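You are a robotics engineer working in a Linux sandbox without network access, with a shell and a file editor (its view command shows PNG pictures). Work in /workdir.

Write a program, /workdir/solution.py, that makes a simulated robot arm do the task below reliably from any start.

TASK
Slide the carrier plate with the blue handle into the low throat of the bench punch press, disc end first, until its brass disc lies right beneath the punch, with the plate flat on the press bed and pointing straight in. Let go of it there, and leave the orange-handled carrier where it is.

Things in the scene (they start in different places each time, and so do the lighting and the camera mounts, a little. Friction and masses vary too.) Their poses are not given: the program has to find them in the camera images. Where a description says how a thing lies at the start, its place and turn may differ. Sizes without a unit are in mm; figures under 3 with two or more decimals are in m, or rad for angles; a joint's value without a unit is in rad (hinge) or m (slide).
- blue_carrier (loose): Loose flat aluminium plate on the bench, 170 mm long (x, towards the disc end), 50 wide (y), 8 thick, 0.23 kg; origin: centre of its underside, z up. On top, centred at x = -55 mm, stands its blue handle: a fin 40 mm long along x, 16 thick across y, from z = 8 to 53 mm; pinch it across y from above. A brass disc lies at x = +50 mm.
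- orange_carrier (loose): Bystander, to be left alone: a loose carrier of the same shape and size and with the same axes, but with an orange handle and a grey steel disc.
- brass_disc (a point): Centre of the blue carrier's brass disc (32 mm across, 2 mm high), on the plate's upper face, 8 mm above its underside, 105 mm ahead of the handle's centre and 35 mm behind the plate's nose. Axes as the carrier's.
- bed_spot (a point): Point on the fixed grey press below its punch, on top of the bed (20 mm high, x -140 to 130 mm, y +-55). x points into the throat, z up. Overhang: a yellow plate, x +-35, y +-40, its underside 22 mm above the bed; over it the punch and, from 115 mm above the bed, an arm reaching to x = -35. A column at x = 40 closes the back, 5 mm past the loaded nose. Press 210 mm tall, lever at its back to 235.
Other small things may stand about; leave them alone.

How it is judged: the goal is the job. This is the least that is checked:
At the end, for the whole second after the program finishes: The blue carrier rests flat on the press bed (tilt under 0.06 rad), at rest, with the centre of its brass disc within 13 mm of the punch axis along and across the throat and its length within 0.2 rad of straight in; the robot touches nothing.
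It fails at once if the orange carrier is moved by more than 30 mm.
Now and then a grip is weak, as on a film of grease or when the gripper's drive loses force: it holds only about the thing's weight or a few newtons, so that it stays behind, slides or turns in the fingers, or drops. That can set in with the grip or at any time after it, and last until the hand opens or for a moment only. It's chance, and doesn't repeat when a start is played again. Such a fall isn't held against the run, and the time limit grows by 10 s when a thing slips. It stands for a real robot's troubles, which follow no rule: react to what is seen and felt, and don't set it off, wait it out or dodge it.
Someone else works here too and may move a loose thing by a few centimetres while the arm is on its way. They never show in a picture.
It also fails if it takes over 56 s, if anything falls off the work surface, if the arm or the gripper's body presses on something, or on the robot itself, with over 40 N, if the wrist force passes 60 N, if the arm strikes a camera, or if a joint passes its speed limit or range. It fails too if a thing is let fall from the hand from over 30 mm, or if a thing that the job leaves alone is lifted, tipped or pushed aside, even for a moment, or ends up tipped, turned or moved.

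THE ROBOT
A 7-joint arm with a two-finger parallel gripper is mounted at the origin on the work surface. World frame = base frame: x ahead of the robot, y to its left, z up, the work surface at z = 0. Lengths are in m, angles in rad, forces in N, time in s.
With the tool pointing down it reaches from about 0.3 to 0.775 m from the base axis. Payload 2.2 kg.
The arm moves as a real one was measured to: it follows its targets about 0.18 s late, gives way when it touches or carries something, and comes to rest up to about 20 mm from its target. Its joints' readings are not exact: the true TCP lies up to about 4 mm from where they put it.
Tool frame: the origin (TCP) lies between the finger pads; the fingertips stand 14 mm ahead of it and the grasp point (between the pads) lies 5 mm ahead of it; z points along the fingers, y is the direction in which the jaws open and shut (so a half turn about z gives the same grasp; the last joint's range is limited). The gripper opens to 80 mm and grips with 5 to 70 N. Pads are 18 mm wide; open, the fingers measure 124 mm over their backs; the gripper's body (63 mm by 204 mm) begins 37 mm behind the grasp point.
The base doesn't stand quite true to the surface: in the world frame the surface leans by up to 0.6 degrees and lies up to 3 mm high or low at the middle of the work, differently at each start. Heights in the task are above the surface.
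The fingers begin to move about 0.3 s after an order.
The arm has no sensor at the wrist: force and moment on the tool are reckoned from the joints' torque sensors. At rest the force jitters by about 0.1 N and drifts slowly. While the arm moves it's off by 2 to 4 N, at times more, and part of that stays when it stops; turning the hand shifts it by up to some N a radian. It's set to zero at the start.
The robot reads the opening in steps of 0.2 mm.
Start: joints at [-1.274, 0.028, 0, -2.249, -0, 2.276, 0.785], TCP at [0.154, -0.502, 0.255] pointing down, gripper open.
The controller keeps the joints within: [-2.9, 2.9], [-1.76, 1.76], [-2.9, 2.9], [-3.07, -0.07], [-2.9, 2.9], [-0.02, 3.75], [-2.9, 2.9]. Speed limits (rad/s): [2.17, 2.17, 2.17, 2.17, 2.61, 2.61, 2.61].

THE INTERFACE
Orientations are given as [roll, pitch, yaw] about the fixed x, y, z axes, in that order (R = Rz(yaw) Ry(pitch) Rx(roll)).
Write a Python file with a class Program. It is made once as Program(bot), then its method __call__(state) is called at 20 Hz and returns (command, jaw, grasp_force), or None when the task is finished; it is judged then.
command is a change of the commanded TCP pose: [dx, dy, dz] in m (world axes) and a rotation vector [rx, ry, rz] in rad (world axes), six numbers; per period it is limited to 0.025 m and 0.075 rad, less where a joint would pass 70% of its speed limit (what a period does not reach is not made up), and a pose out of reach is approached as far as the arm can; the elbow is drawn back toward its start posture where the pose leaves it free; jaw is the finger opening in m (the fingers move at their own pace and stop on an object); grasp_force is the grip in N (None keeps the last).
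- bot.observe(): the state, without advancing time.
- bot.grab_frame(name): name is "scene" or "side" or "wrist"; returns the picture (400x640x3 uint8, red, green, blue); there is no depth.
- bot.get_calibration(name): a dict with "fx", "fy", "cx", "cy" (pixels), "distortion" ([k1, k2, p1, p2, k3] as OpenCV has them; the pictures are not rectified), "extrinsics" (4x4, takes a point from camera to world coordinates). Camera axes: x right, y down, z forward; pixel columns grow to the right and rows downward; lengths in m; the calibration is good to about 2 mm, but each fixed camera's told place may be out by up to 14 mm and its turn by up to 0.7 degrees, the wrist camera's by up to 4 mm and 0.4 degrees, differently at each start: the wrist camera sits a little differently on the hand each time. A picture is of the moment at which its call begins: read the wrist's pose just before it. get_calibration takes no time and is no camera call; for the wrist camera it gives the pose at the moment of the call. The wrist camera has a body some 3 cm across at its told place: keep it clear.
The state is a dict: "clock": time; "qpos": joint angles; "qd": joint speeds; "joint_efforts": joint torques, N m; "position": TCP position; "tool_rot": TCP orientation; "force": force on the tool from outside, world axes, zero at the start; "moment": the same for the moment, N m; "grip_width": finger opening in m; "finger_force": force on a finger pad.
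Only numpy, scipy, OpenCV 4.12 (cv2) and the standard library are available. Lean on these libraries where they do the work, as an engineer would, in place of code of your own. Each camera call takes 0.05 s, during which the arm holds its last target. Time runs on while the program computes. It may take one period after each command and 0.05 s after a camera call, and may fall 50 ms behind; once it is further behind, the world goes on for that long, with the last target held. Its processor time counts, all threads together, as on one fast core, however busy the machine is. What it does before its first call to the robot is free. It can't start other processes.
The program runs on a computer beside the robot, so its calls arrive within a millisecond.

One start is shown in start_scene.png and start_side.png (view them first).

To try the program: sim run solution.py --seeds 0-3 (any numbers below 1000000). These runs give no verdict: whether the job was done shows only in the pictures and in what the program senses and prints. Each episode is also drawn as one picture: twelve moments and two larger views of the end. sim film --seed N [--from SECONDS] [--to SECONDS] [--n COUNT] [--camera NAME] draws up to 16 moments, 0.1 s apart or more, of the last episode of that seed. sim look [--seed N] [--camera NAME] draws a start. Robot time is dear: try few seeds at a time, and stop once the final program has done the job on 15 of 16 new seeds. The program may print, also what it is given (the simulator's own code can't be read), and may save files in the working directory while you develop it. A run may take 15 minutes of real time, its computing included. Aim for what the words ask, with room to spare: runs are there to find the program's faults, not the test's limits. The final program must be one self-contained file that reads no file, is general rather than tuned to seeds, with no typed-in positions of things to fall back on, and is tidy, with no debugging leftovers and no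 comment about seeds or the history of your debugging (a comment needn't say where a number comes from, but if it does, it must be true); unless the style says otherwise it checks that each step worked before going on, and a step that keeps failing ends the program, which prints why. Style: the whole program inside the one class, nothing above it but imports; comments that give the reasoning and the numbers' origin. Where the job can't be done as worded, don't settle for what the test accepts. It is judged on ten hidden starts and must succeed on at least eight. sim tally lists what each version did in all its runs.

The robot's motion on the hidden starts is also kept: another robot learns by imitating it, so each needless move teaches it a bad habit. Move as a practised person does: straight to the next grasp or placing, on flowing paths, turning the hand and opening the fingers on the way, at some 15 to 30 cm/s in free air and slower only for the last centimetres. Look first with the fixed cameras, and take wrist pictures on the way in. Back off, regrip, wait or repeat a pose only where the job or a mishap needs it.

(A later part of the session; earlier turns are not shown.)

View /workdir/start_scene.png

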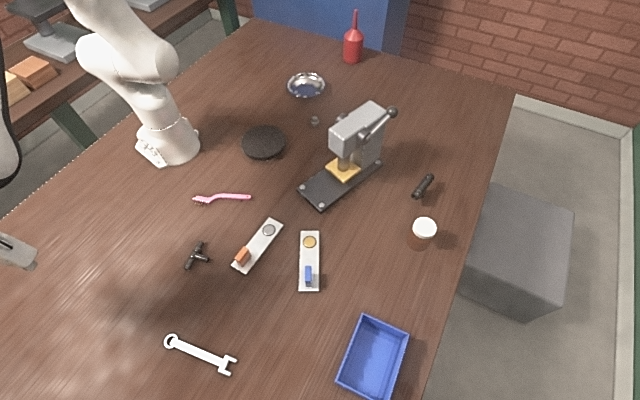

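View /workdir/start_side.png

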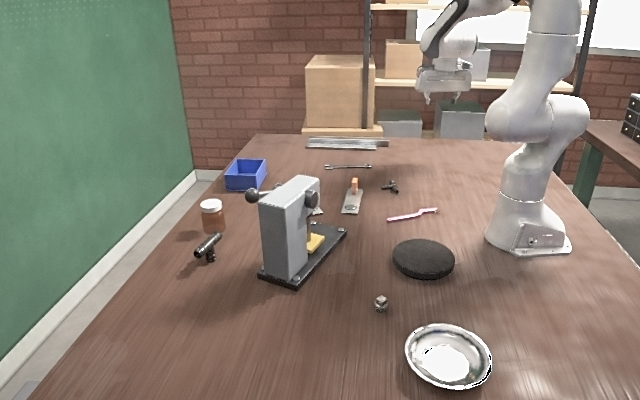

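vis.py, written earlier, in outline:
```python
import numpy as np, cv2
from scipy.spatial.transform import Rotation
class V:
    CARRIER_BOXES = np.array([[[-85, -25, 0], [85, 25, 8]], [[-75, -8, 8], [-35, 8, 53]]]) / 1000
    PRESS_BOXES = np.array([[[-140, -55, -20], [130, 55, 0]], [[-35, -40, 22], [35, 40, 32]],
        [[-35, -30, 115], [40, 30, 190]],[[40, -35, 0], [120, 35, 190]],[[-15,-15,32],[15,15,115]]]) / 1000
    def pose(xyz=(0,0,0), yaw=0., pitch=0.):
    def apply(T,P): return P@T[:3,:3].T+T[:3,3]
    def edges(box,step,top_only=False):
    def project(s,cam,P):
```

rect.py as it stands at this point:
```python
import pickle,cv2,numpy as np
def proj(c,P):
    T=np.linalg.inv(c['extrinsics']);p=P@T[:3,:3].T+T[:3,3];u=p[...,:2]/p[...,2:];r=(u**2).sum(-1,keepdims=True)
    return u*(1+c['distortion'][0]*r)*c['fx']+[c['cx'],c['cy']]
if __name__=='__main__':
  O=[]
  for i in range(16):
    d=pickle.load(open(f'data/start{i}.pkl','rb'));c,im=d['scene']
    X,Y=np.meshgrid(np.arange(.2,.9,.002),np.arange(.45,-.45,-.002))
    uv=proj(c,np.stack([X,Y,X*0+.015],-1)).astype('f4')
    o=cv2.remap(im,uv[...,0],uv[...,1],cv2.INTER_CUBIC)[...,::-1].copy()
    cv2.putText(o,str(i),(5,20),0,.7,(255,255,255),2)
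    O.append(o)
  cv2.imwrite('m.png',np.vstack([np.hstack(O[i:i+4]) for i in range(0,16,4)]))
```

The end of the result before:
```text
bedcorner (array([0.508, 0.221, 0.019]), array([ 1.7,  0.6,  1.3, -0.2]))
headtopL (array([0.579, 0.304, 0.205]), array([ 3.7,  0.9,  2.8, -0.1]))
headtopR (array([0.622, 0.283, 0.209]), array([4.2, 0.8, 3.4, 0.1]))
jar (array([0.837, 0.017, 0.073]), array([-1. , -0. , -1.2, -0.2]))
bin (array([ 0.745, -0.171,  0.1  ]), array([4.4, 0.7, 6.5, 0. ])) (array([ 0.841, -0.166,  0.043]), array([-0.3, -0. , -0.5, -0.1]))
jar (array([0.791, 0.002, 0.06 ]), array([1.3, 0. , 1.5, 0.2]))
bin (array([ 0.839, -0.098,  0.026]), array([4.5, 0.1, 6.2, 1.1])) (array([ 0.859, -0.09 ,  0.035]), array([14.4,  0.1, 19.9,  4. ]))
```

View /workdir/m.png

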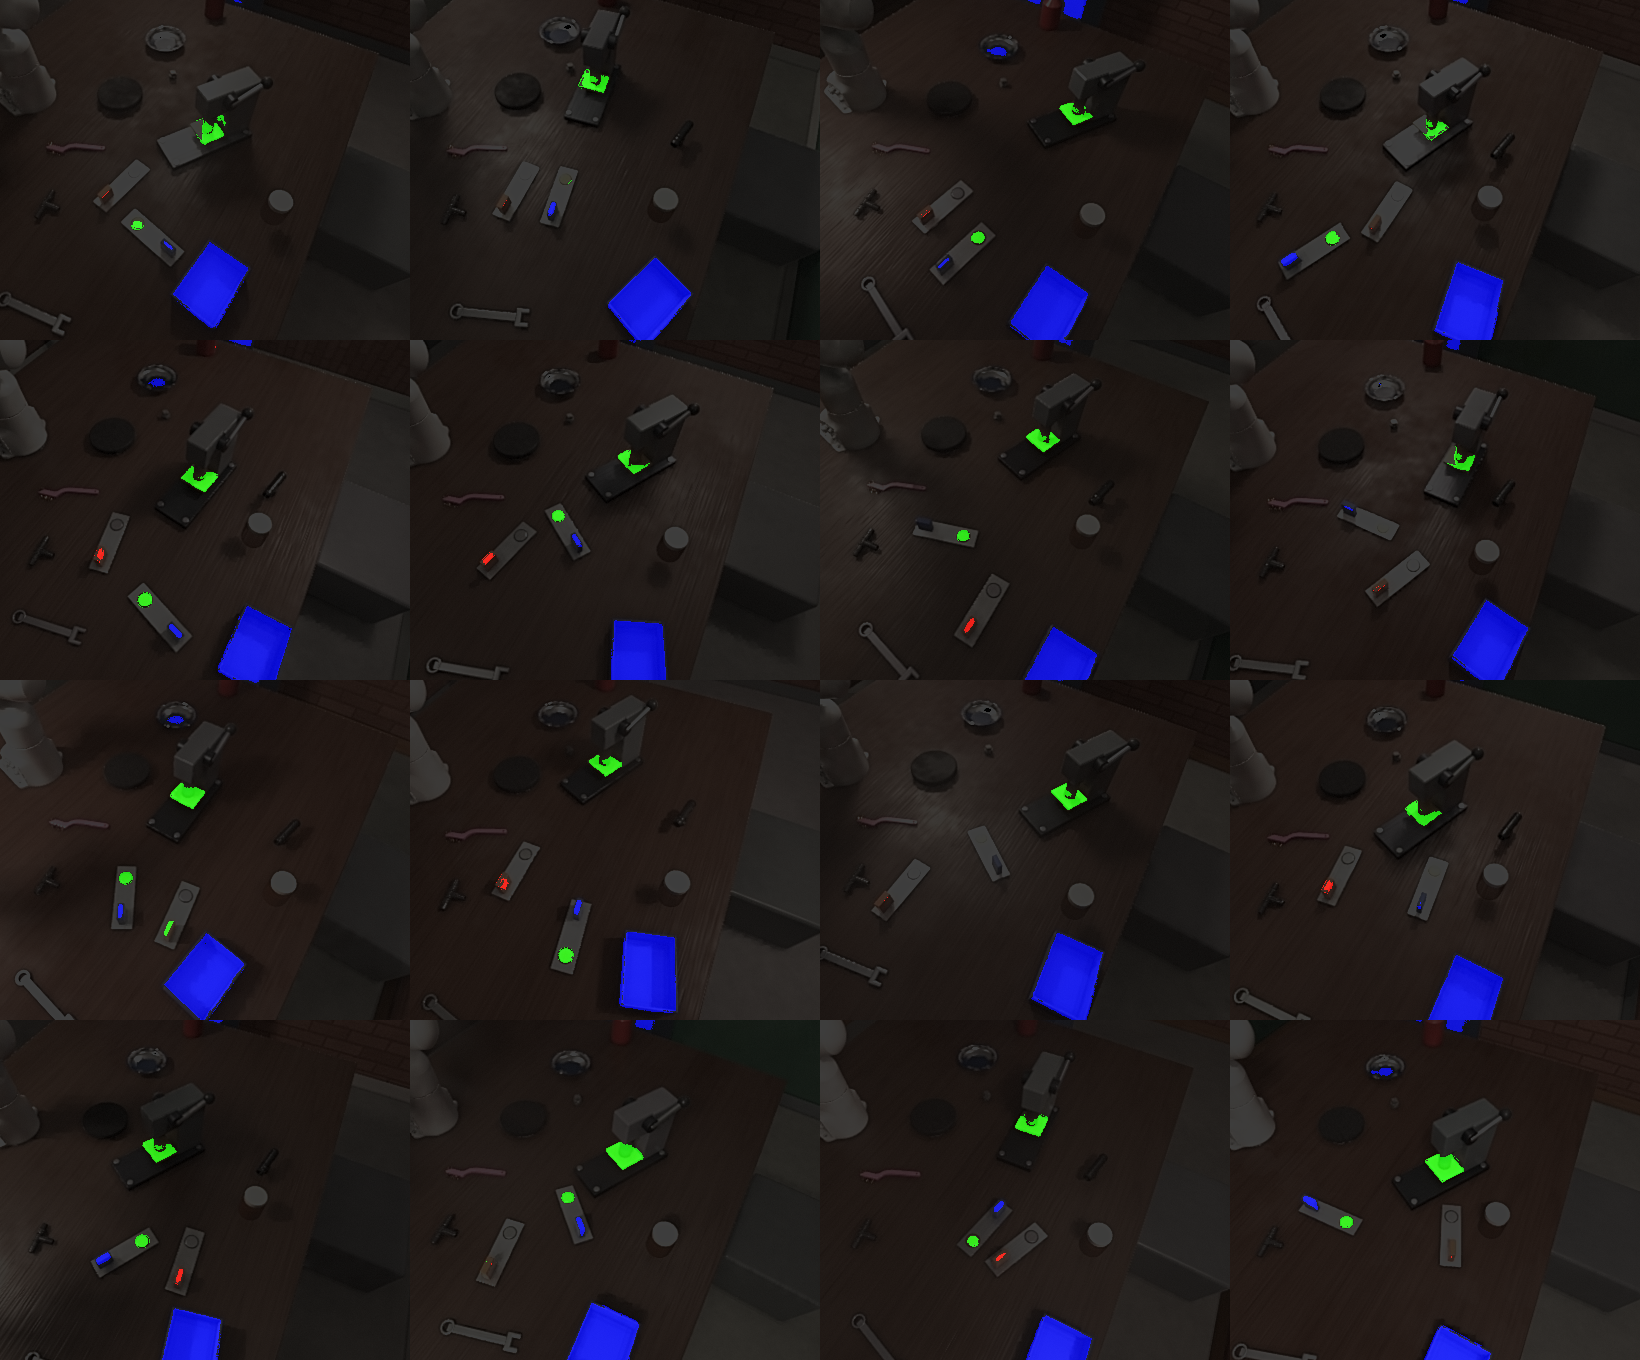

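```bash
cd /workdir; cat >> vis.py <<'E'

    def __init__(s):
        plate,fin=s.CARRIER_BOXES
        a=np.linspace(0,2*np.pi,14,endpoint=False);c,n,o=np.cos(a),np.sin(a),0*a
        disc=np.c_[.05+.016*c,.016*n,o+.009,-n,c,o]
        e=np.vstack([s.edges(plate,.006,True),s.edges(fin,.008),disc])
        s.carrier=dict(edges=e,boxes=s.CARRIER_BOXES,mark=np.array([-.055,0,.035]),size=.035,rest=0.,hsv=((100,35,50),(135,255,255)))
        s.orange=dict(s.carrier,hsv=((4,70,170),(20,255,255)))
        B=s.PRESS_BOXES
        e=np.vstack([s.edges(B[0],.008),s.edges(B[1],.007)])
        s.press=dict(edges=e,boxes=B,mark=np.array([0,0,.03]),size=.06,rest=.02,hsv=((16,45,130),(35,255,255)))

    def view(s,cam,im):
        f=np.log(cv2.GaussianBlur(im,(0,0),.7).astype('f4')+20)
        M=np.array([[.2,.2,.2],[1.5,0,-1.5],[-1.2,2.4,-1.2]],'f4')
        return dict(cam,image=im,colour=cv2.transform(f,M))

    def hidden(s,eye,P,T,boxes):
        Ti=np.linalg.inv(T);o=s.apply(Ti,eye);d=s.apply(Ti,P)-o;d=np.where(abs(d)<1e-9,1e-9,d)
        a=(boxes[:,None,0]+3e-4-o)/d;b=(boxes[:,None,1]-3e-4-o)/d
        near=np.minimum(a,b).max(-1);far=np.maximum(a,b).min(-1)
        return ((near<far)&(near<1)&(far>0)).any(0)

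    def profiles(s,v,m,T,reach,covers=()):
        P=s.apply(T,m['edges'][:,:3]);D=m['edges'][:,3:]@T[:3,:3].T;uv=s.project(v,P);E=v['extrinsics']
        ok=(uv>3).all(1)&(uv<[636,396]).all(1)&((P-E[:3,3])@E[:3,2]>.03)
        for C,b in ((T,m['boxes']),*covers): ok&=~s.hidden(E[:3,3],P,C,b)
        P,D,uv=P[ok],D[ok],uv[ok]
        if len(P)<12: return None
        G=(s.project(v,P[:,None]+1e-4*np.eye(3))-uv[:,None])/1e-4
        t=np.einsum('nk,nkj->nj',D,G);t/=np.linalg.norm(t,axis=1,keepdims=True)+1e-9;n=t[:,::-1]*[1,-1]
        g=np.einsum('nkj,nj->nk',G,n)@T[:3,:3]
        J=np.hstack([g,np.cross(m['edges'][ok,:3],g)])
        k=np.arange(-reach-1,reach+2)
        c=0
        for along in (-1.5,0,1.5):
            p=((uv+along*t)[:,None]+k[:,None]*n[:,None]).astype('f4')
            c=c+cv2.remap(v['colour'],p,None,cv2.INTER_LINEAR,borderMode=cv2.BORDER_REPLICATE)/3
        return J,np.linalg.norm(c[:,2:]-c[:,:-2],axis=2),uv,n

    @staticmethod
    def moved(T,d):
        D=np.eye(4);D[:3,:3]=Rotation.from_rotvec(d[3:]).as_matrix();D[:3,3]=d[:3];return T@D

    def search(s,v,m,T,steps,covers=()):
        reach=40
        r=s.profiles(v,m,T,reach,covers)
        if r is None: return T,0
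        J,g=r[:2];g=g/(g+.15);g[:,[0,-1]]=0
        i=np.clip(np.rint(steps@J.T).astype(int)+reach,0,2*reach)
        sc=g[np.arange(len(J)),i].mean(1);b=sc.argmax()
        return s.moved(T,steps[b]),sc[b]

    def refine(s,v,m,T,sig,covers=()):
        total=np.zeros(6);W=np.diag(1/np.square(sig))
        for reach in (5,3,3):
            r=s.profiles(v,m,T,reach,covers)
            if r is None: return T,0,W
            J,g=r[:2];k=np.arange(-reach+1,reach);c=g[:,1:-1]
            peak=(c>=g[:,:-2])&(c>=g[:,2:])
            i=(peak*c/(c+.15)/(1+(k/3)**2)).argmax(1);n=np.arange(len(J))
            a,b,c=g[n,i],g[n,i+1],g[n,i+2]
            off=k[i]+np.clip(.5*(a-c)/np.minimum(a-2*b+c,-1e-6),-.5,.5)
            w0=peak[n,i]*np.clip(b/.15-.3,0,1);d=np.zeros(6)
            for _ in range(4):
                w=w0/(1+((off-J@d)/1.2)**2)**2/2.
                H=J.T@(J*w[:,None]);d=np.linalg.solve(H+W,J.T@(w*off)-W@total)
            T=s.moved(T,d);total+=d
        return T,np.mean(w0*(abs(off-J@d)<1.5)),H

    @staticmethod
    def grid(**ax):
        A=[np.linspace(-ax[k][0],ax[k][0],ax[k][1]) if k in ax else [0.] for k in ('x','y','z','roll','pitch','yaw')]
        return np.stack(np.meshgrid(*A),-1).reshape(-1,6)

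    def find(s,v,m,covers=()):
        mask=cv2.inRange(cv2.cvtColor(cv2.GaussianBlur(v['image'],(0,0),1),cv2.COLOR_RGB2HSV),*m['hsv'])
        _,_,st,cen=cv2.connectedComponentsWithStats(cv2.morphologyEx(mask,cv2.MORPH_CLOSE,np.ones((5,5))))
        C=[]
        for a,uv in zip(st[1:,4],cen[1:]):
            if a<15: continue
            p=s.back(v,uv,m['rest']+m['mark'][2])
            size=np.sqrt(a)*np.linalg.norm(p-v['extrinsics'][:3,3])/v['fx']/m['size']
            if .3<size<1.7 and .25<np.hypot(*p[:2])<.85 and p[0]>0: C.append((abs(np.log(size)),p))
        G=s.grid(x=(.012,7),y=(.012,7),yaw=(.09,3));H=[]
        for _,p in sorted(C,key=lambda c:c[0])[:4]:
            for yaw in np.arange(24)*np.pi/12:
                T=s.pose(p,yaw)@s.pose(-m['mark'])
                H.append(s.search(v,m,T,G,covers))
        best=(None,0)
        for T,_ in sorted(H,key=lambda h:-h[1])[:3]:
            T,_=s.search(v,m,T,s.grid(x=(.008,9),y=(.008,9),yaw=(.08,7)),covers)
            T,q,_=s.refine(v,m,T,[.02,.02,.002,1e-3,1e-3,.2],covers)
            if q>best[1]: best=T,q
        return best
    def draw(s,im,v,m,T,k=1,covers=(),col=(0,255,0)):
        r=s.profiles(v,m,T,2,covers)
        if r is not None:
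            for u in r[2]: cv2.circle(im,tuple(np.rint((u+.5)*k-.5).astype(int).tolist()),1,col,-1)
E
cat > t2.py <<'E'
from vis import *
import pickle,time
s=V();O=[]
for i in range(16):
    c,im=pickle.load(open(f'data/start{i}.pkl','rb'))['scene'];t=time.process_time()
    v=s.view(c,im);o=cv2.resize(im[...,::-1],None,fx=2,fy=2,interpolation=cv2.INTER_CUBIC);L=[]
    for m in (s.carrier,s.orange,s.press):
        T,q=s.find(v,m)
        if T is None: L.append(None);continue
        L.append('%.3f %.3f %.3f %4.0f q%.2f'%(*T[:3,3],np.degrees(np.arctan2(T[1,0],T[0,0])),q));s.draw(o,v,m,T,2)
    print(i,L,round(time.process_time()-t,2));O.append(o[180:720,440:920])
cv2.imwrite('m.png',np.vstack([np.hstack(O[i:i+4]) for i in range(0,16,4)]))
E
python3 t2.py
```

View /workdir/m.png

```text
0 ['0.598 -0.205 0.001  169 q0.86', '0.442 -0.124 0.000   83 q0.62', '0.572 0.144 0.021   58 q0.84'] 0.34
1 ['0.557 -0.116 0.000  101 q0.86', '0.445 -0.153 0.001   95 q0.74', '0.476 0.261 0.019   98 q0.83'] 0.32
2 ['0.593 -0.229 0.001   80 q0.96', '0.472 -0.161 0.001   81 q0.88', '0.617 0.313 0.020   61 q0.90'] 0.4
3 ['0.495 -0.310 0.001   67 q0.95', '0.593 -0.129 0.001   89 q0.67', '0.567 0.148 0.020   70 q0.93'] 0.36
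4 ['0.667 -0.264 -0.000  162 q0.88', '0.461 -0.164 0.000  104 q0.91', '0.579 0.099 0.020  -97 q0.78'] 0.39
5 ['0.541 -0.052 0.001  146 q0.95', '0.433 -0.172 0.000   80 q0.95', '0.617 0.228 0.020   62 q0.88'] 0.37
6 ['0.475 -0.130 0.001   21 q0.94', '0.674 -0.241 0.001   93 q0.90', '0.538 0.288 0.020   74 q0.79'] 0.38
7 ['0.465 -0.041 0.000    4 q0.69', '0.617 -0.149 0.001   67 q0.90', '0.612 0.248 0.020  -90 q0.87'] 0.32
8 ['0.527 -0.201 0.000  124 q0.88', '0.665 -0.163 0.000  101 q0.90', '0.496 0.140 0.019   92 q0.72'] 0.44
9 ['0.630 -0.229 0.001  -80 q0.92', '0.421 -0.137 0.001   92 q0.89', '0.491 0.286 0.020   67 q0.78'] 0.37
10 ['0.569 -0.014 0.000  144 q0.71', '0.437 -0.225 0.000   89 q0.76', '0.682 0.257 0.020   63 q0.81'] 0.27
11 ['0.649 -0.060 0.001   97 q0.74', '0.431 -0.135 0.000   98 q0.86', '0.543 0.125 0.019   68 q0.86'] 0.35
12 ['0.529 -0.218 0.000   59 q1.00', '0.675 -0.168 0.000   98 q0.92', '0.468 0.086 0.019   59 q0.86'] 0.36
13 ['0.579 -0.062 -0.000  140 q0.92', '0.485 -0.243 0.000  104 q0.86', '0.613 0.158 0.019   65 q0.75'] 0.37
14 ['0.581 -0.090 0.001 -100 q0.93', '0.681 -0.102 0.001   68 q0.83', '0.542 0.263 0.020   95 q0.67'] 0.37
15 ['0.410 -0.142 0.000    3 q0.89', '0.711 -0.045 0.000  111 q0.92', '0.616 0.120 0.019   60 q0.81'] 0.37
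```

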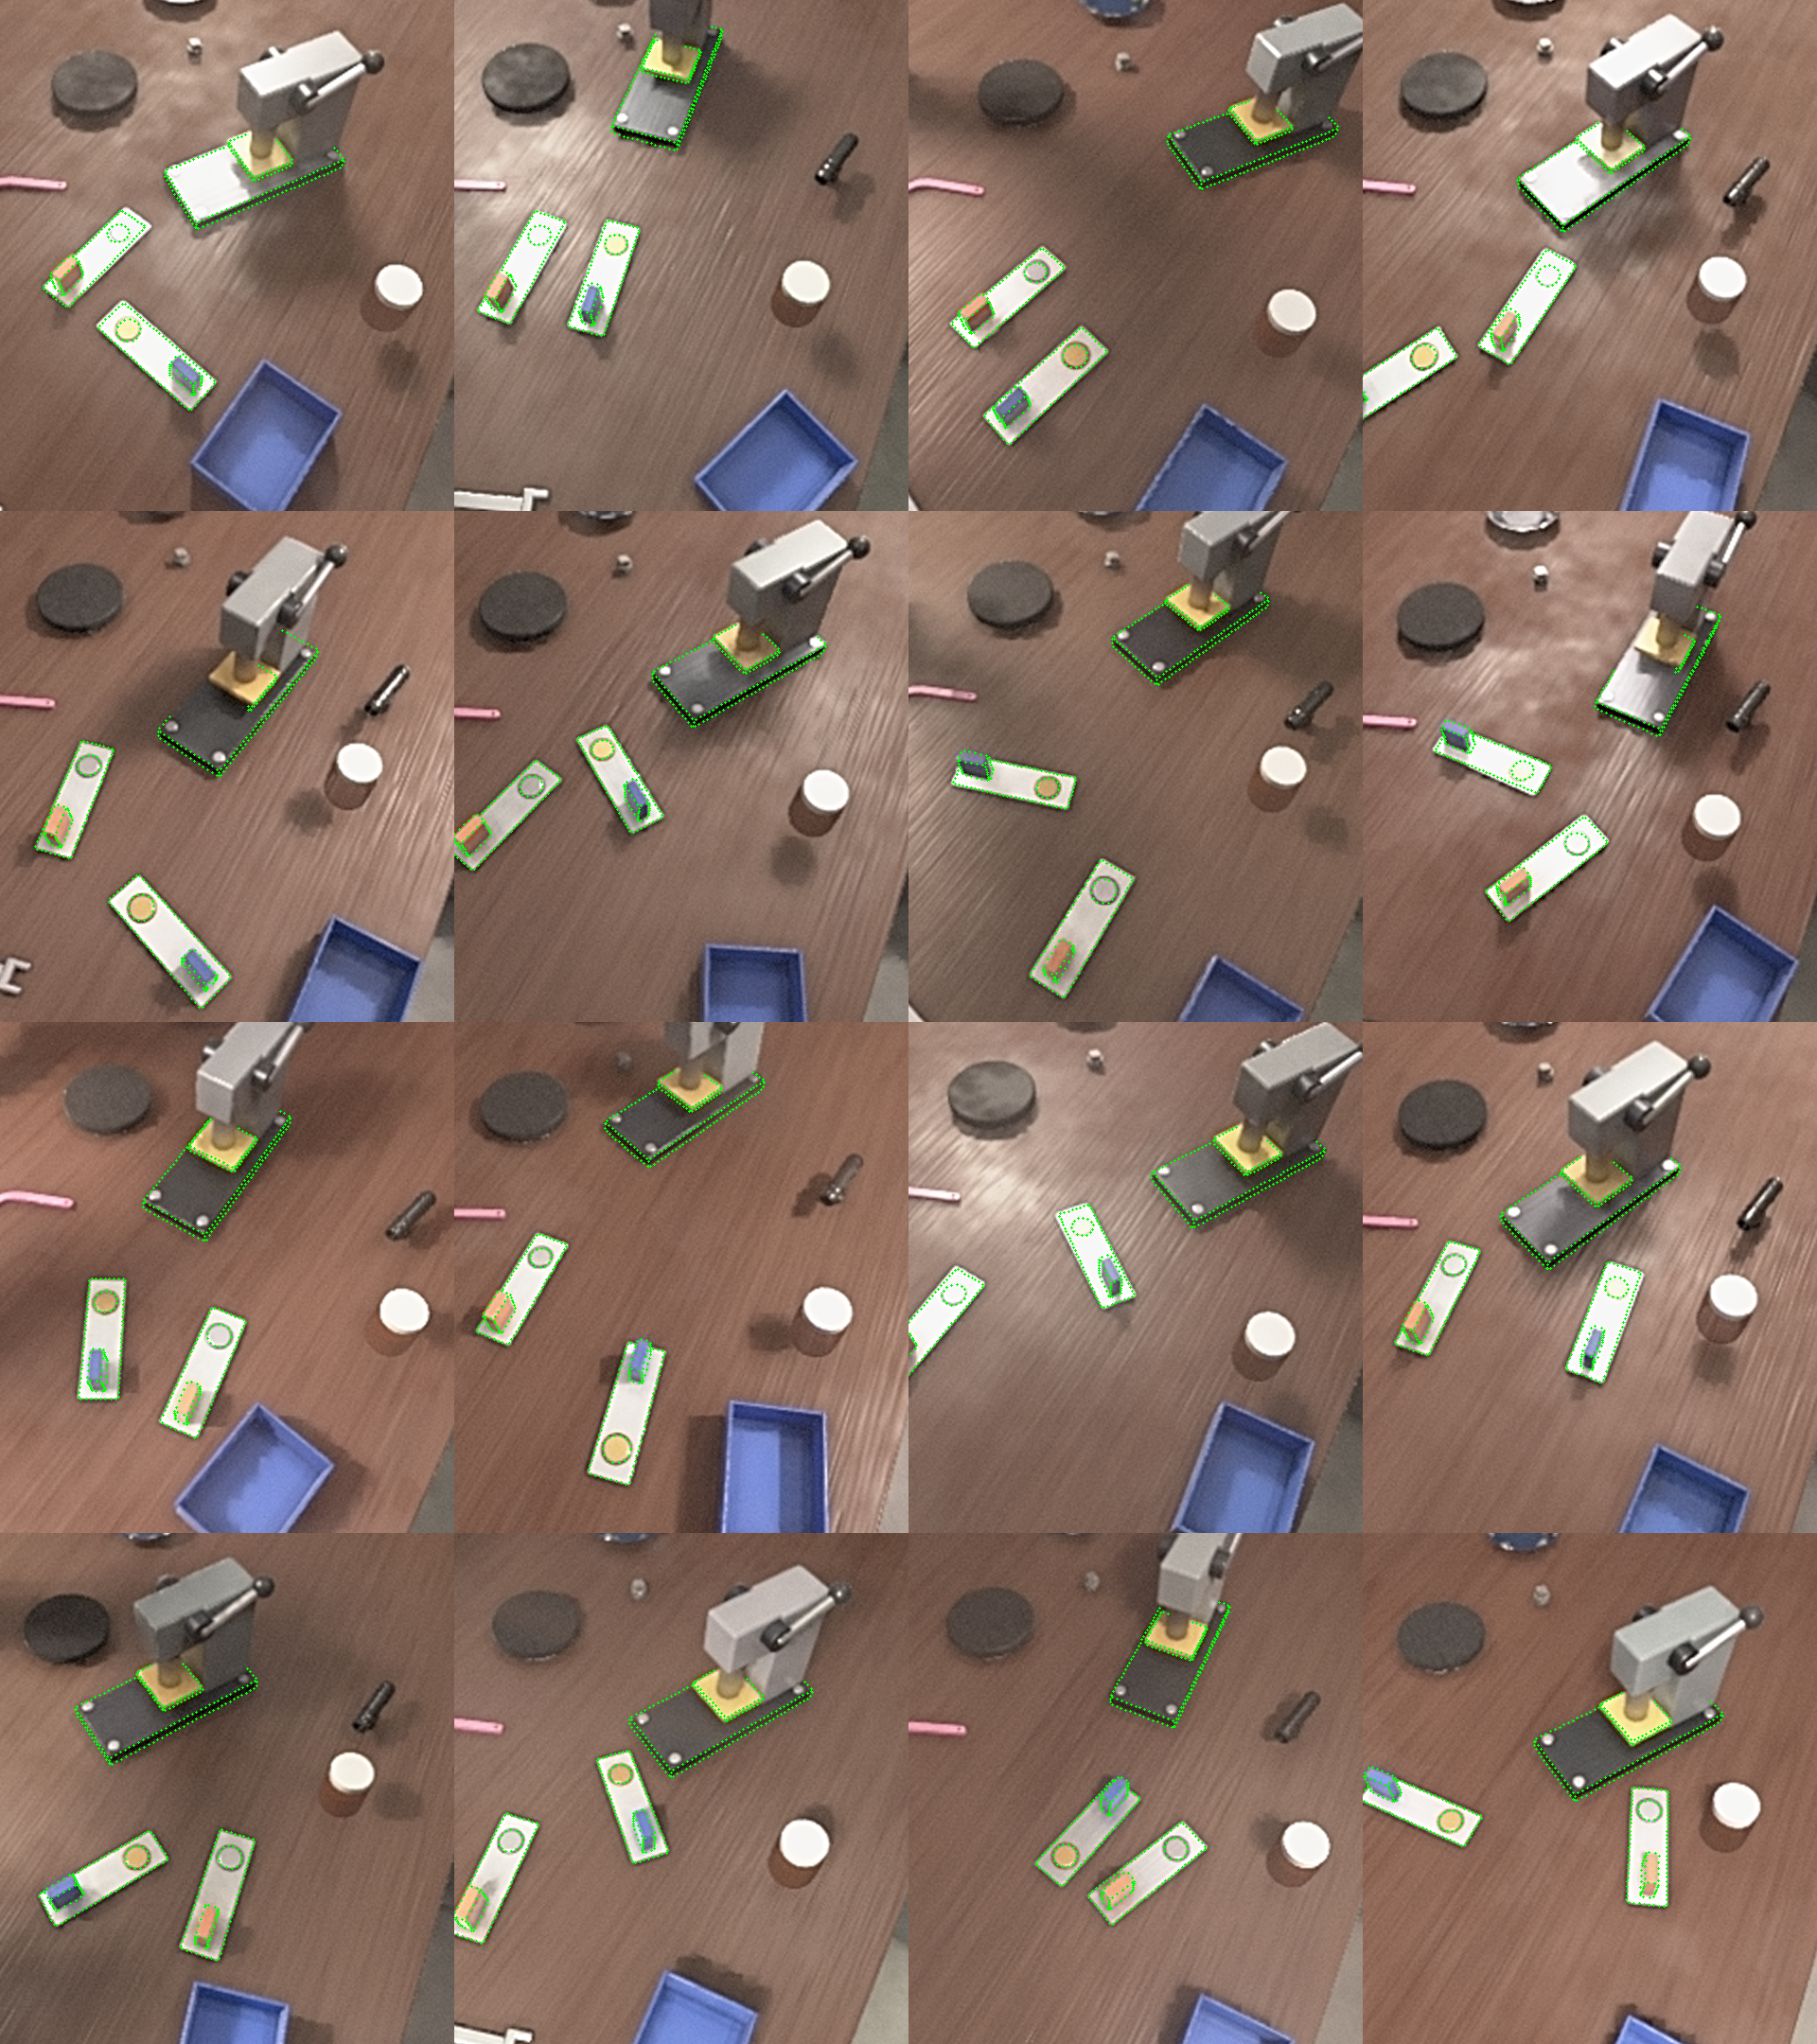

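```bash
cd /workdir; cat > probe1.py <<'E'
import sys;sys.path.insert(0,'/workdir')
import numpy as np,pickle
from vis import *
class Program:
    def __init__(s,bot): s.bot=bot;s.v=V();s.g=None;s.log=[];s.pics=[]
    def __call__(s,st):
        s.st=st
        if s.g is None: s.g=s.run()
        r=next(s.g,None)
        if r is None: pickle.dump((s.log,s.pics,s.C,s.P),open('/workdir/data/p1_%d.pkl'%round(s.C[0,3]*1000),'wb'))
        return r
    def R(s,x): return (Rotation.from_euler('yz',[-x[4],x[3]])*Rotation.from_euler('y',np.pi))
    def go(s,b,n,jaw,hold=10):
        a=s.x.copy();b=np.array(b)
        for i in range(1,n+1+hold):
            u=min(i/n,1);x=a+(b-a)*u*u*(3-2*u)
            if i%6==0:
                st=s.bot.observe();s.pics.append((st,s.bot.get_calibration('wrist'),s.bot.grab_frame('wrist')))
            c=np.r_[x[:3]-s.x[:3],(s.R(x)*s.R(s.x).inv()).as_rotvec()];s.x=x
            s.log.append((s.bot.observe(),x,c))
            yield c,jaw,60
    def run(s):
        v=s.v.view(s.bot.get_calibration('scene'),s.bot.grab_frame('scene'))
        s.C=C=s.v.find(v,s.v.carrier)[0];s.P=P=s.v.find(v,s.v.press)[0]
        yc=np.arctan2(C[1,0],C[0,0]);yp=np.arctan2(P[1,0],P[0,0]);print(C[:3,3],yc,P[:3,3],yp)
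        s.x=np.r_[s.st['position'],s.st['tool_rot'][2]+np.pi,0]
        yc=(yc-.1)%(2*np.pi)+.1
        h=s.v.apply(C,np.array([-.055,0,.045]))
        yield from s.go([*h+[0,0,.08],yc,.3],44,.06,4)
        yield from s.go([*h,yc,.3],18,.06,14)
        yield from s.go([*h,yc,.3],1,.0,22)
        yield from s.go([*h+[0,0,.07],yc,.3],14,.0,10)
        g=s.v.apply(P,np.array([-.22,0,.045]))
        yield from s.go([*g[:2],h[2]+.07,yp,.3],44,.0,10)
        yield from s.go([*g+[0,0,.015],yp,.3],14,.0,14)
E
sim run probe1.py --seeds 0; ls data pics
```

```text
seed 0: ran (13.53 s, 0.08 s of it while the program computed)
  peaks (forces smoothed over 0.04 s; joint_speed as a share of its limit): {'wrist_N': 3.38, 'joint_speed': 0.43}
  printed:
    [ 5.98424048e-01 -2.05421510e-01  5.57400779e-04] 2.9499052177120446 [0.57185302 0.14432074 0.0206503 ] 1.0064548370766613
seed 0 drawn, picture: /workdir/pics/film_17_0.png
1 run
data:
p1_598.pkl
start0.pkl
start1.pkl
start10.pkl
start11.pkl
start12.pkl
start13.pkl
start14.pkl
start15.pkl
start2.pkl
start3.pkl
start4.pkl
start5.pkl
start6.pkl
start7.pkl
start8.pkl
start9.pkl

pics:
film_17_0.png
look_1.png
look_2.png
look_3.png
look_4.png
look_5.png
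look_6.png
look_7.png
```

```bash
cd /workdir; cat > t3.py <<'E'
import pickle,numpy as np,cv2
from scipy.spatial.transform import Rotation as Ro
np.set_printoptions(precision=2,suppress=True,linewidth=220)
log,pics,C,P=pickle.load(open('data/p1_598.pkl','rb'))
for st,x,c in log[::4]:
    R=Ro.from_euler('yz',[-x[4],x[3]])*Ro.from_euler('y',np.pi)
    print('%.2f'%st['clock'],(x[:3]*1000).round(),((st['position']-x[:3])*1000).round(1),(Ro.from_euler('xyz',st['tool_rot'])*R.inv()).as_rotvec()*100,st['qpos'],st['force'].round(1),st['moment'],'%.4f %.1f'%(st['grip_width'],st['finger_force']))
print(len(pics))
I=[cv2.putText(p[2][...,::-1].copy(),'%.1f'%p[0]['clock'],(5,25),0,.8,(0,255,0),2) for p in pics]
I=[I[k] for k in (3,5,7,9,13,16,20,24,26,28,30,len(I)-1)]
cv2.imwrite('m.png',np.vstack([np.hstack(I[i:i+3]) for i in range(0,12,3)]))
E
python3 t3.py
```

View /workdir/m.png

View /workdir/pics/film_17_0.png

```text
0.13 [ 154. -500.  253.] [-0.8 -0.4  0.2] [ 0.3   0.09 -0.17] [-1.27  0.03  0.   -2.25  0.    2.28  0.79] [-0.  -0.1 -0. ] [0. 0. 0.] 0.0806 0.0
0.33 [ 171. -490.  249.] [-17.7 -10.    4.5] [-0.66 -0.21 -3.83] [-1.27  0.03  0.   -2.25  0.    2.28  0.79] [-0.6 -0.6  0.2] [-0.1   0.08 -0.02] 0.0806 0.0
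0.58 [ 207. -470.  239.] [-39.1 -22.3   9.9] [-1.84 -0.76 -8.49] [-1.25  0.03  0.01 -2.26  0.    2.28  0.79] [-2.9 -0.8 -1.4] [-0.15  0.5  -0.  ] 0.0697 0.0
0.83 [ 258. -441.  226.] [-47.5 -27.8  12.9] [ -2.45  -1.48 -10.23] [-1.2   0.04  0.06 -2.28 -0.    2.28  0.79] [-2.4  1.   1.3] [0.14 0.33 0.09] 0.0602 0.0
1.03 [ 319. -406.  211.] [-67.  -38.3  18. ] [ -3.4   -2.88 -14.16] [-1.15  0.05  0.1  -2.28 -0.    2.28  0.79] [-2.9 -0.4  0.7] [-0.09  0.41  0.05] 0.0599 0.0
1.28 [ 386. -368.  194.] [-69.5 -31.7  16.3] [ -2.85  -4.22 -14.21] [-1.06  0.1   0.16 -2.27 -0.    2.28  0.79] [-4.6 -0.6  1.7] [-0.16  0.63  0.11] 0.0599 0.0
1.53 [ 454. -329.  176.] [-67.6 -28.1  16.8] [ -2.79  -5.01 -12.59] [-0.96  0.19  0.21 -2.19 -0.04  2.25  0.81] [-6.  -0.2  0.9] [-0.16  0.95  0.3 ] 0.0599 0.0
1.73 [ 518. -293.  160.] [-78.5 -32.6  19.3] [ -2.5   -5.81 -14.69] [-0.88  0.28  0.24 -2.1  -0.07  2.21  0.83] [-6.6 -0.6 -0.5] [-0.26  0.93  0.3 ] 0.0599 0.0
1.98 [ 574. -260.  145.] [-65.6 -24.   16.1] [ -1.31  -5.31 -11.78] [-0.75  0.43  0.26 -1.92 -0.12  2.13  0.84] [-6.   0.2 -0.1] [-0.12  0.79  0.35] 0.0599 0.0
2.23 [ 619. -235.  134.] [-49.7 -14.8  12.1] [-0.76 -3.94 -9.33] [-0.64  0.59  0.26 -1.71 -0.17  2.03  0.84] [-9.4 -1.1  0.4] [-0.34  1.34  0.63] 0.0599 0.0
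2.43 [ 646. -220.  127.] [-39.9  -7.8   7.9] [-0.42 -3.22 -8.68] [-0.57  0.7   0.26 -1.55 -0.19  1.96  0.83] [-9.7 -2.   0.8] [-0.41  1.28  0.61] 0.0599 0.0
2.68 [ 652. -216.  126.] [-14.    4.7  -0.4] [ 0.11 -1.61 -4.01] [-0.49  0.81  0.24 -1.38 -0.19  1.88  0.8 ] [-8.  -2.5  0.9] [-0.5   0.99  0.57] 0.0599 0.0
2.93 [ 652. -216.  125.] [-3.8  4.3 -4.4] [-0.69 -0.92 -1.86] [-0.46  0.85  0.21 -1.31 -0.19  1.85  0.79] [-8.2 -2.   1. ] [-0.37  1.    0.53] 0.0599 0.0
3.13 [ 652. -216.  110.] [-3.4  0.3 10.2] [-1.55 -0.78 -1.41] [-0.45  0.85  0.2  -1.3  -0.19  1.85  0.78] [-6.9 -1.7  0.5] [-0.34  0.75  0.43] 0.0599 0.0
3.38 [ 652. -216.   86.] [-6.4  0.5 25. ] [-1.6   0.78 -1.24] [-0.43  0.87  0.18 -1.3  -0.18  1.85  0.77] [-7.4 -2.9  3. ] [-0.41  0.88  0.48] 0.0599 0.0
3.63 [ 652. -216.   61.] [-7.4  1.3 22.8] [-1.44  1.23 -1.21] [-0.42  0.91  0.15 -1.3  -0.17  1.89  0.77] [-8.8 -3.   1.2] [-0.49  1.03  0.57] 0.0599 0.0
3.83 [ 652. -216.   46.] [-8.1  1.4 14.6] [-1.32  1.45 -1.21] [-0.4   0.94  0.13 -1.29 -0.17  1.91  0.76] [-8.6 -2.9  2. ] [-0.44  1.02  0.56] 0.0599 0.0
4.08 [ 652. -216.   46.] [-8.   1.2 -2.2] [-1.25  1.56 -1.23] [-0.39  0.98  0.12 -1.28 -0.15  1.93  0.76] [-9.4 -1.3  2.1] [-0.13  1.17  0.56] 0.0599 0.0
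4.33 [ 652. -216.   46.] [-6.5  0.8 -2.7] [-1.26  1.31 -1.27] [-0.38  0.98  0.1  -1.27 -0.14  1.93  0.75] [-9.4 -1.3  1.3] [-0.24  1.16  0.57] 0.0599 0.0
4.53 [ 652. -216.   46.] [-5.8  0.7 -2.2] [-1.29  1.18 -1.28] [-0.38  0.98  0.09 -1.27 -0.13  1.93  0.75] [-9.6 -1.5  0.7] [-0.29  1.17  0.58] 0.0599 0.0
4.78 [ 652. -216.   46.] [-5.9  0.7 -2.4] [-1.28  1.26 -1.27] [-0.37  0.98  0.08 -1.27 -0.12  1.93  0.74] [-9.7 -1.5  0.8] [-0.29  1.19  0.59] 0.0599 0.0
4.98 [ 652. -216.   46.] [-5.9  0.7 -2.4] [-1.26  1.29 -1.29] [-0.36  0.98  0.07 -1.27 -0.12  1.93  0.74] [-9.7 -1.5  0.7] [-0.3   1.19  0.59] 0.0599 0.0
5.23 [ 652. -216.   46.] [-5.9  0.7 -2.5] [-1.27  1.32 -1.28] [-0.36  0.98  0.07 -1.27 -0.11  1.93  0.74] [-9.8 -1.7  1. ] [-0.31  1.21  0.6 ] 0.0493 0.0
5.48 [ 652. -216.   46.] [-5.9  0.6 -2.5] [-1.25  1.34 -1.3 ] [-0.35  0.98  0.06 -1.27 -0.1   1.93  0.73] [-9.8 -1.7  0.9] [-0.31  1.21  0.59] 0.0243 0.0
5.68 [ 652. -216.   46.] [-5.9  0.2 -2.5] [-1.34  1.35 -1.3 ] [-0.35  0.98  0.05 -1.27 -0.1   1.94  0.73] [-9.6 -1.7  0.8] [-0.38  1.18  0.6 ] 0.0157 59.8
5.93 [ 652. -216.   46.] [-5.9  0.3 -2.5] [-1.43  1.4  -1.3 ] [-0.34  0.98  0.04 -1.26 -0.09  1.94  0.73] [-10.   -1.5   1.2] [-0.35  1.29  0.59] 0.0157 59.8
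6.13 [ 652. -216.   49.] [-5.9  0.3 -6.4] [-1.42  1.4  -1.32] [-0.34  0.98  0.04 -1.26 -0.09  1.94  0.73] [-10.2  -1.5   1.3] [-0.34  1.33  0.59] 0.0157 59.8
6.38 [ 652. -216.   73.] [ -5.    0.1 -29.1] [-1.37  1.16 -1.31] [-0.33  0.98  0.03 -1.26 -0.08  1.94  0.72] [-9.6 -1.5 -2.4] [-0.35  0.89  0.57] 0.0157 59.8
6.58 [ 652. -216.  102.] [ -0.9  -0.9 -47.4] [-1.66 -0.16 -1.25] [-0.33  0.97  0.03 -1.26 -0.08  1.93  0.72] [-9.5 -1.4 -3.6] [-0.37  0.86  0.56] 0.0157 59.8
6.83 [ 652. -216.  116.] [  2.2  -2.  -27.6] [-1.85 -0.68 -1.28] [-0.33  0.92  0.03 -1.26 -0.07  1.89  0.72] [-9.6 -1.4 -3.3] [-0.44  0.93  0.56] 0.0157 59.8
7.08 [ 652. -216.  116.] [ 3.3 -2.1 -9.4] [-1.91 -0.98 -1.29] [-0.33  0.89  0.03 -1.26 -0.07  1.86  0.71] [-9.9 -1.5 -2.6] [-0.4   1.01  0.58] 0.0157 59.8
7.28 [ 652. -216.  116.] [ 3.  -2.1 -9.4] [-1.94 -0.87 -1.27] [-0.33  0.89  0.02 -1.26 -0.07  1.86  0.71] [-9.6 -1.3 -2.9] [-0.36  0.95  0.55] 0.0157 59.8
7.53 [ 651. -215.  116.] [ 4.1 -3.2 -9.4] [-1.95 -0.84 -0.1 ] [-0.32  0.89  0.02 -1.26 -0.06  1.86  0.71] [-9.5 -1.4 -3. ] [-0.37  0.92  0.56] 0.0157 59.8
7.78 [ 642. -207.  116.] [ 12.2  -9.6 -10.6] [-1.17 -0.73  7.78] [-0.32  0.89  0.02 -1.26 -0.05  1.86  0.71] [-8.  -1.1 -2.3] [-0.33  0.7   0.52] 0.0157 59.8
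7.98 [ 626. -193.  116.] [ 22.1 -18.9 -13.5] [ 0.03  0.3  18.38] [-0.32  0.88  0.01 -1.29 -0.02  1.87  0.75] [-6.9 -2.9 -1. ] [-0.57  0.55  0.51] 0.0157 59.8
8.23 [ 605. -174.  116.] [ 29.8 -22.6 -14.2] [ 0.31  0.4  22.91] [-0.31  0.81  0.   -1.41  0.04  1.92  0.89] [-6.8 -2.6 -0.3] [-0.62  0.54  0.49] 0.0157 59.8
8.48 [ 580. -152.  116.] [ 35.1 -24.4 -14. ] [ 0.34  0.21 24.61] [-0.3   0.72 -0.   -1.57  0.12  2.01  1.07] [-3.6 -2.1 -0.6] [-0.65  0.05  0.25] 0.0157 59.8
8.68 [ 553. -129.  116.] [ 41.3 -29.9 -13.9] [ 0.37  0.45 31.57] [-0.29  0.64 -0.01 -1.72  0.18  2.09  1.22] [-3.5 -1.  -1.5] [-0.63  0.11  0.24] 0.0157 59.8
8.93 [ 527. -105.  116.] [ 38.5 -27.1 -14.6] [ 0.33  0.53 29.11] [-0.28  0.53 -0.01 -1.93  0.29  2.23  1.43] [-1.8 -0.2 -1.2] [-0.63 -0.09  0.08] 0.0157 59.8
9.18 [502. -83. 116.] [ 34.1 -24.9 -14.4] [ 0.2   0.79 25.07] [-0.25  0.42 -0.01 -2.12  0.4   2.37  1.63] [ 1.4 -1.3  0.1] [-0.77 -0.47 -0.12] 0.0157 59.8
9.38 [480. -64. 116.] [ 31.7 -24.6 -14.1] [ 0.08  1.23 26.49] [-0.23  0.35  0.   -2.26  0.49  2.48  1.77] [ 3.9 -0.8 -2. ] [-0.81 -0.68 -0.18] 0.0157 59.8
9.63 [464. -50. 116.] [ 21.7 -16.8 -13.9] [-0.02  1.46 18.89] [-0.2   0.27  0.03 -2.4   0.6   2.61  1.94] [ 3.1 -2.7 -1.6] [-1.14 -0.46 -0.22] 0.0157 59.8
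9.88 [455. -43. 116.] [ 11.6 -10.2 -13. ] [-0.03  1.78 10.95] [-0.18  0.22  0.06 -2.5   0.68  2.7   2.05] [ 4.9 -4.8 -0.3] [-1.42 -0.74 -0.37] 0.0157 59.8
10.08 [454. -42. 116.] [  3.   -4.4 -12.4] [-0.17  2.1   5.13] [-0.17  0.19  0.07 -2.54  0.71  2.74  2.1 ] [ 4.6 -4.1 -0.4] [-1.31 -0.65 -0.31] 0.0157 59.8
10.33 [454. -42. 116.] [ -0.2  -3.5 -11.6] [-0.18  2.23  2.83] [-0.17  0.18  0.07 -2.55  0.72  2.75  2.12] [ 6.1 -4.4 -0.5] [-1.34 -0.85 -0.31] 0.0157 59.8
10.58 [454. -42. 116.] [ -0.2  -3.5 -11.6] [-0.18  2.25  2.6 ] [-0.17  0.18  0.07 -2.55  0.72  2.75  2.12] [ 5.9 -4.3 -0.5] [-1.32 -0.84 -0.31] 0.0157 59.8
10.78 [454. -42. 109.] [-0.1 -3.1 -4.6] [-0.19  2.23  2.58] [-0.17  0.18  0.08 -2.55  0.72  2.75  2.13] [ 5.8 -4.5 -0.2] [-1.33 -0.82 -0.31] 0.0157 59.8
11.03 [454. -42.  94.] [-1.6 -1.1  8.2] [-0.04  2.    1.16] [-0.17  0.18  0.08 -2.56  0.74  2.77  2.13] [ 5.8 -4.5 -0.4] [-1.33 -0.8  -0.3 ] 0.0157 59.8
11.28 [454. -42.  83.] [-4.2  1.4 10.1] [-0.08  2.04 -0.44] [-0.18  0.21  0.1  -2.56  0.79  2.8   2.11] [ 3.8 -4.3 -0.8] [-1.32 -0.43 -0.29] 0.0157 59.8
11.48 [454. -42.  81.] [-8.5  1.1 -0.4] [-0.48  2.81 -0.49] [-0.19  0.24  0.12 -2.56  0.81  2.82  2.08] [ 3.9 -3.8 -1.9] [-1.23 -0.43 -0.23] 0.0157 59.8
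11.73 [454. -42.  81.] [-10.1   0.9  -4.6] [-0.57  3.13 -0.5 ] [-0.2   0.25  0.13 -2.56  0.81  2.83  2.08] [ 4.5 -3.2 -0.9] [-1.13 -0.57 -0.22] 0.0157 59.8
11.98 [454. -42.  81.] [-9.6  1.1 -4.3] [-0.48  2.96 -0.53] [-0.21  0.25  0.14 -2.56  0.81  2.83  2.08] [ 4.6 -3.3 -1.5] [-1.15 -0.55 -0.22] 0.0157 59.8
12.18 [454. -42.  81.] [-9.4  1.1 -4.2] [-0.4   2.88 -0.59] [-0.22  0.25  0.15 -2.56  0.81  2.83  2.08] [ 4.5 -3.3 -1.8] [-1.16 -0.52 -0.23] 0.0157 59.8
33
```

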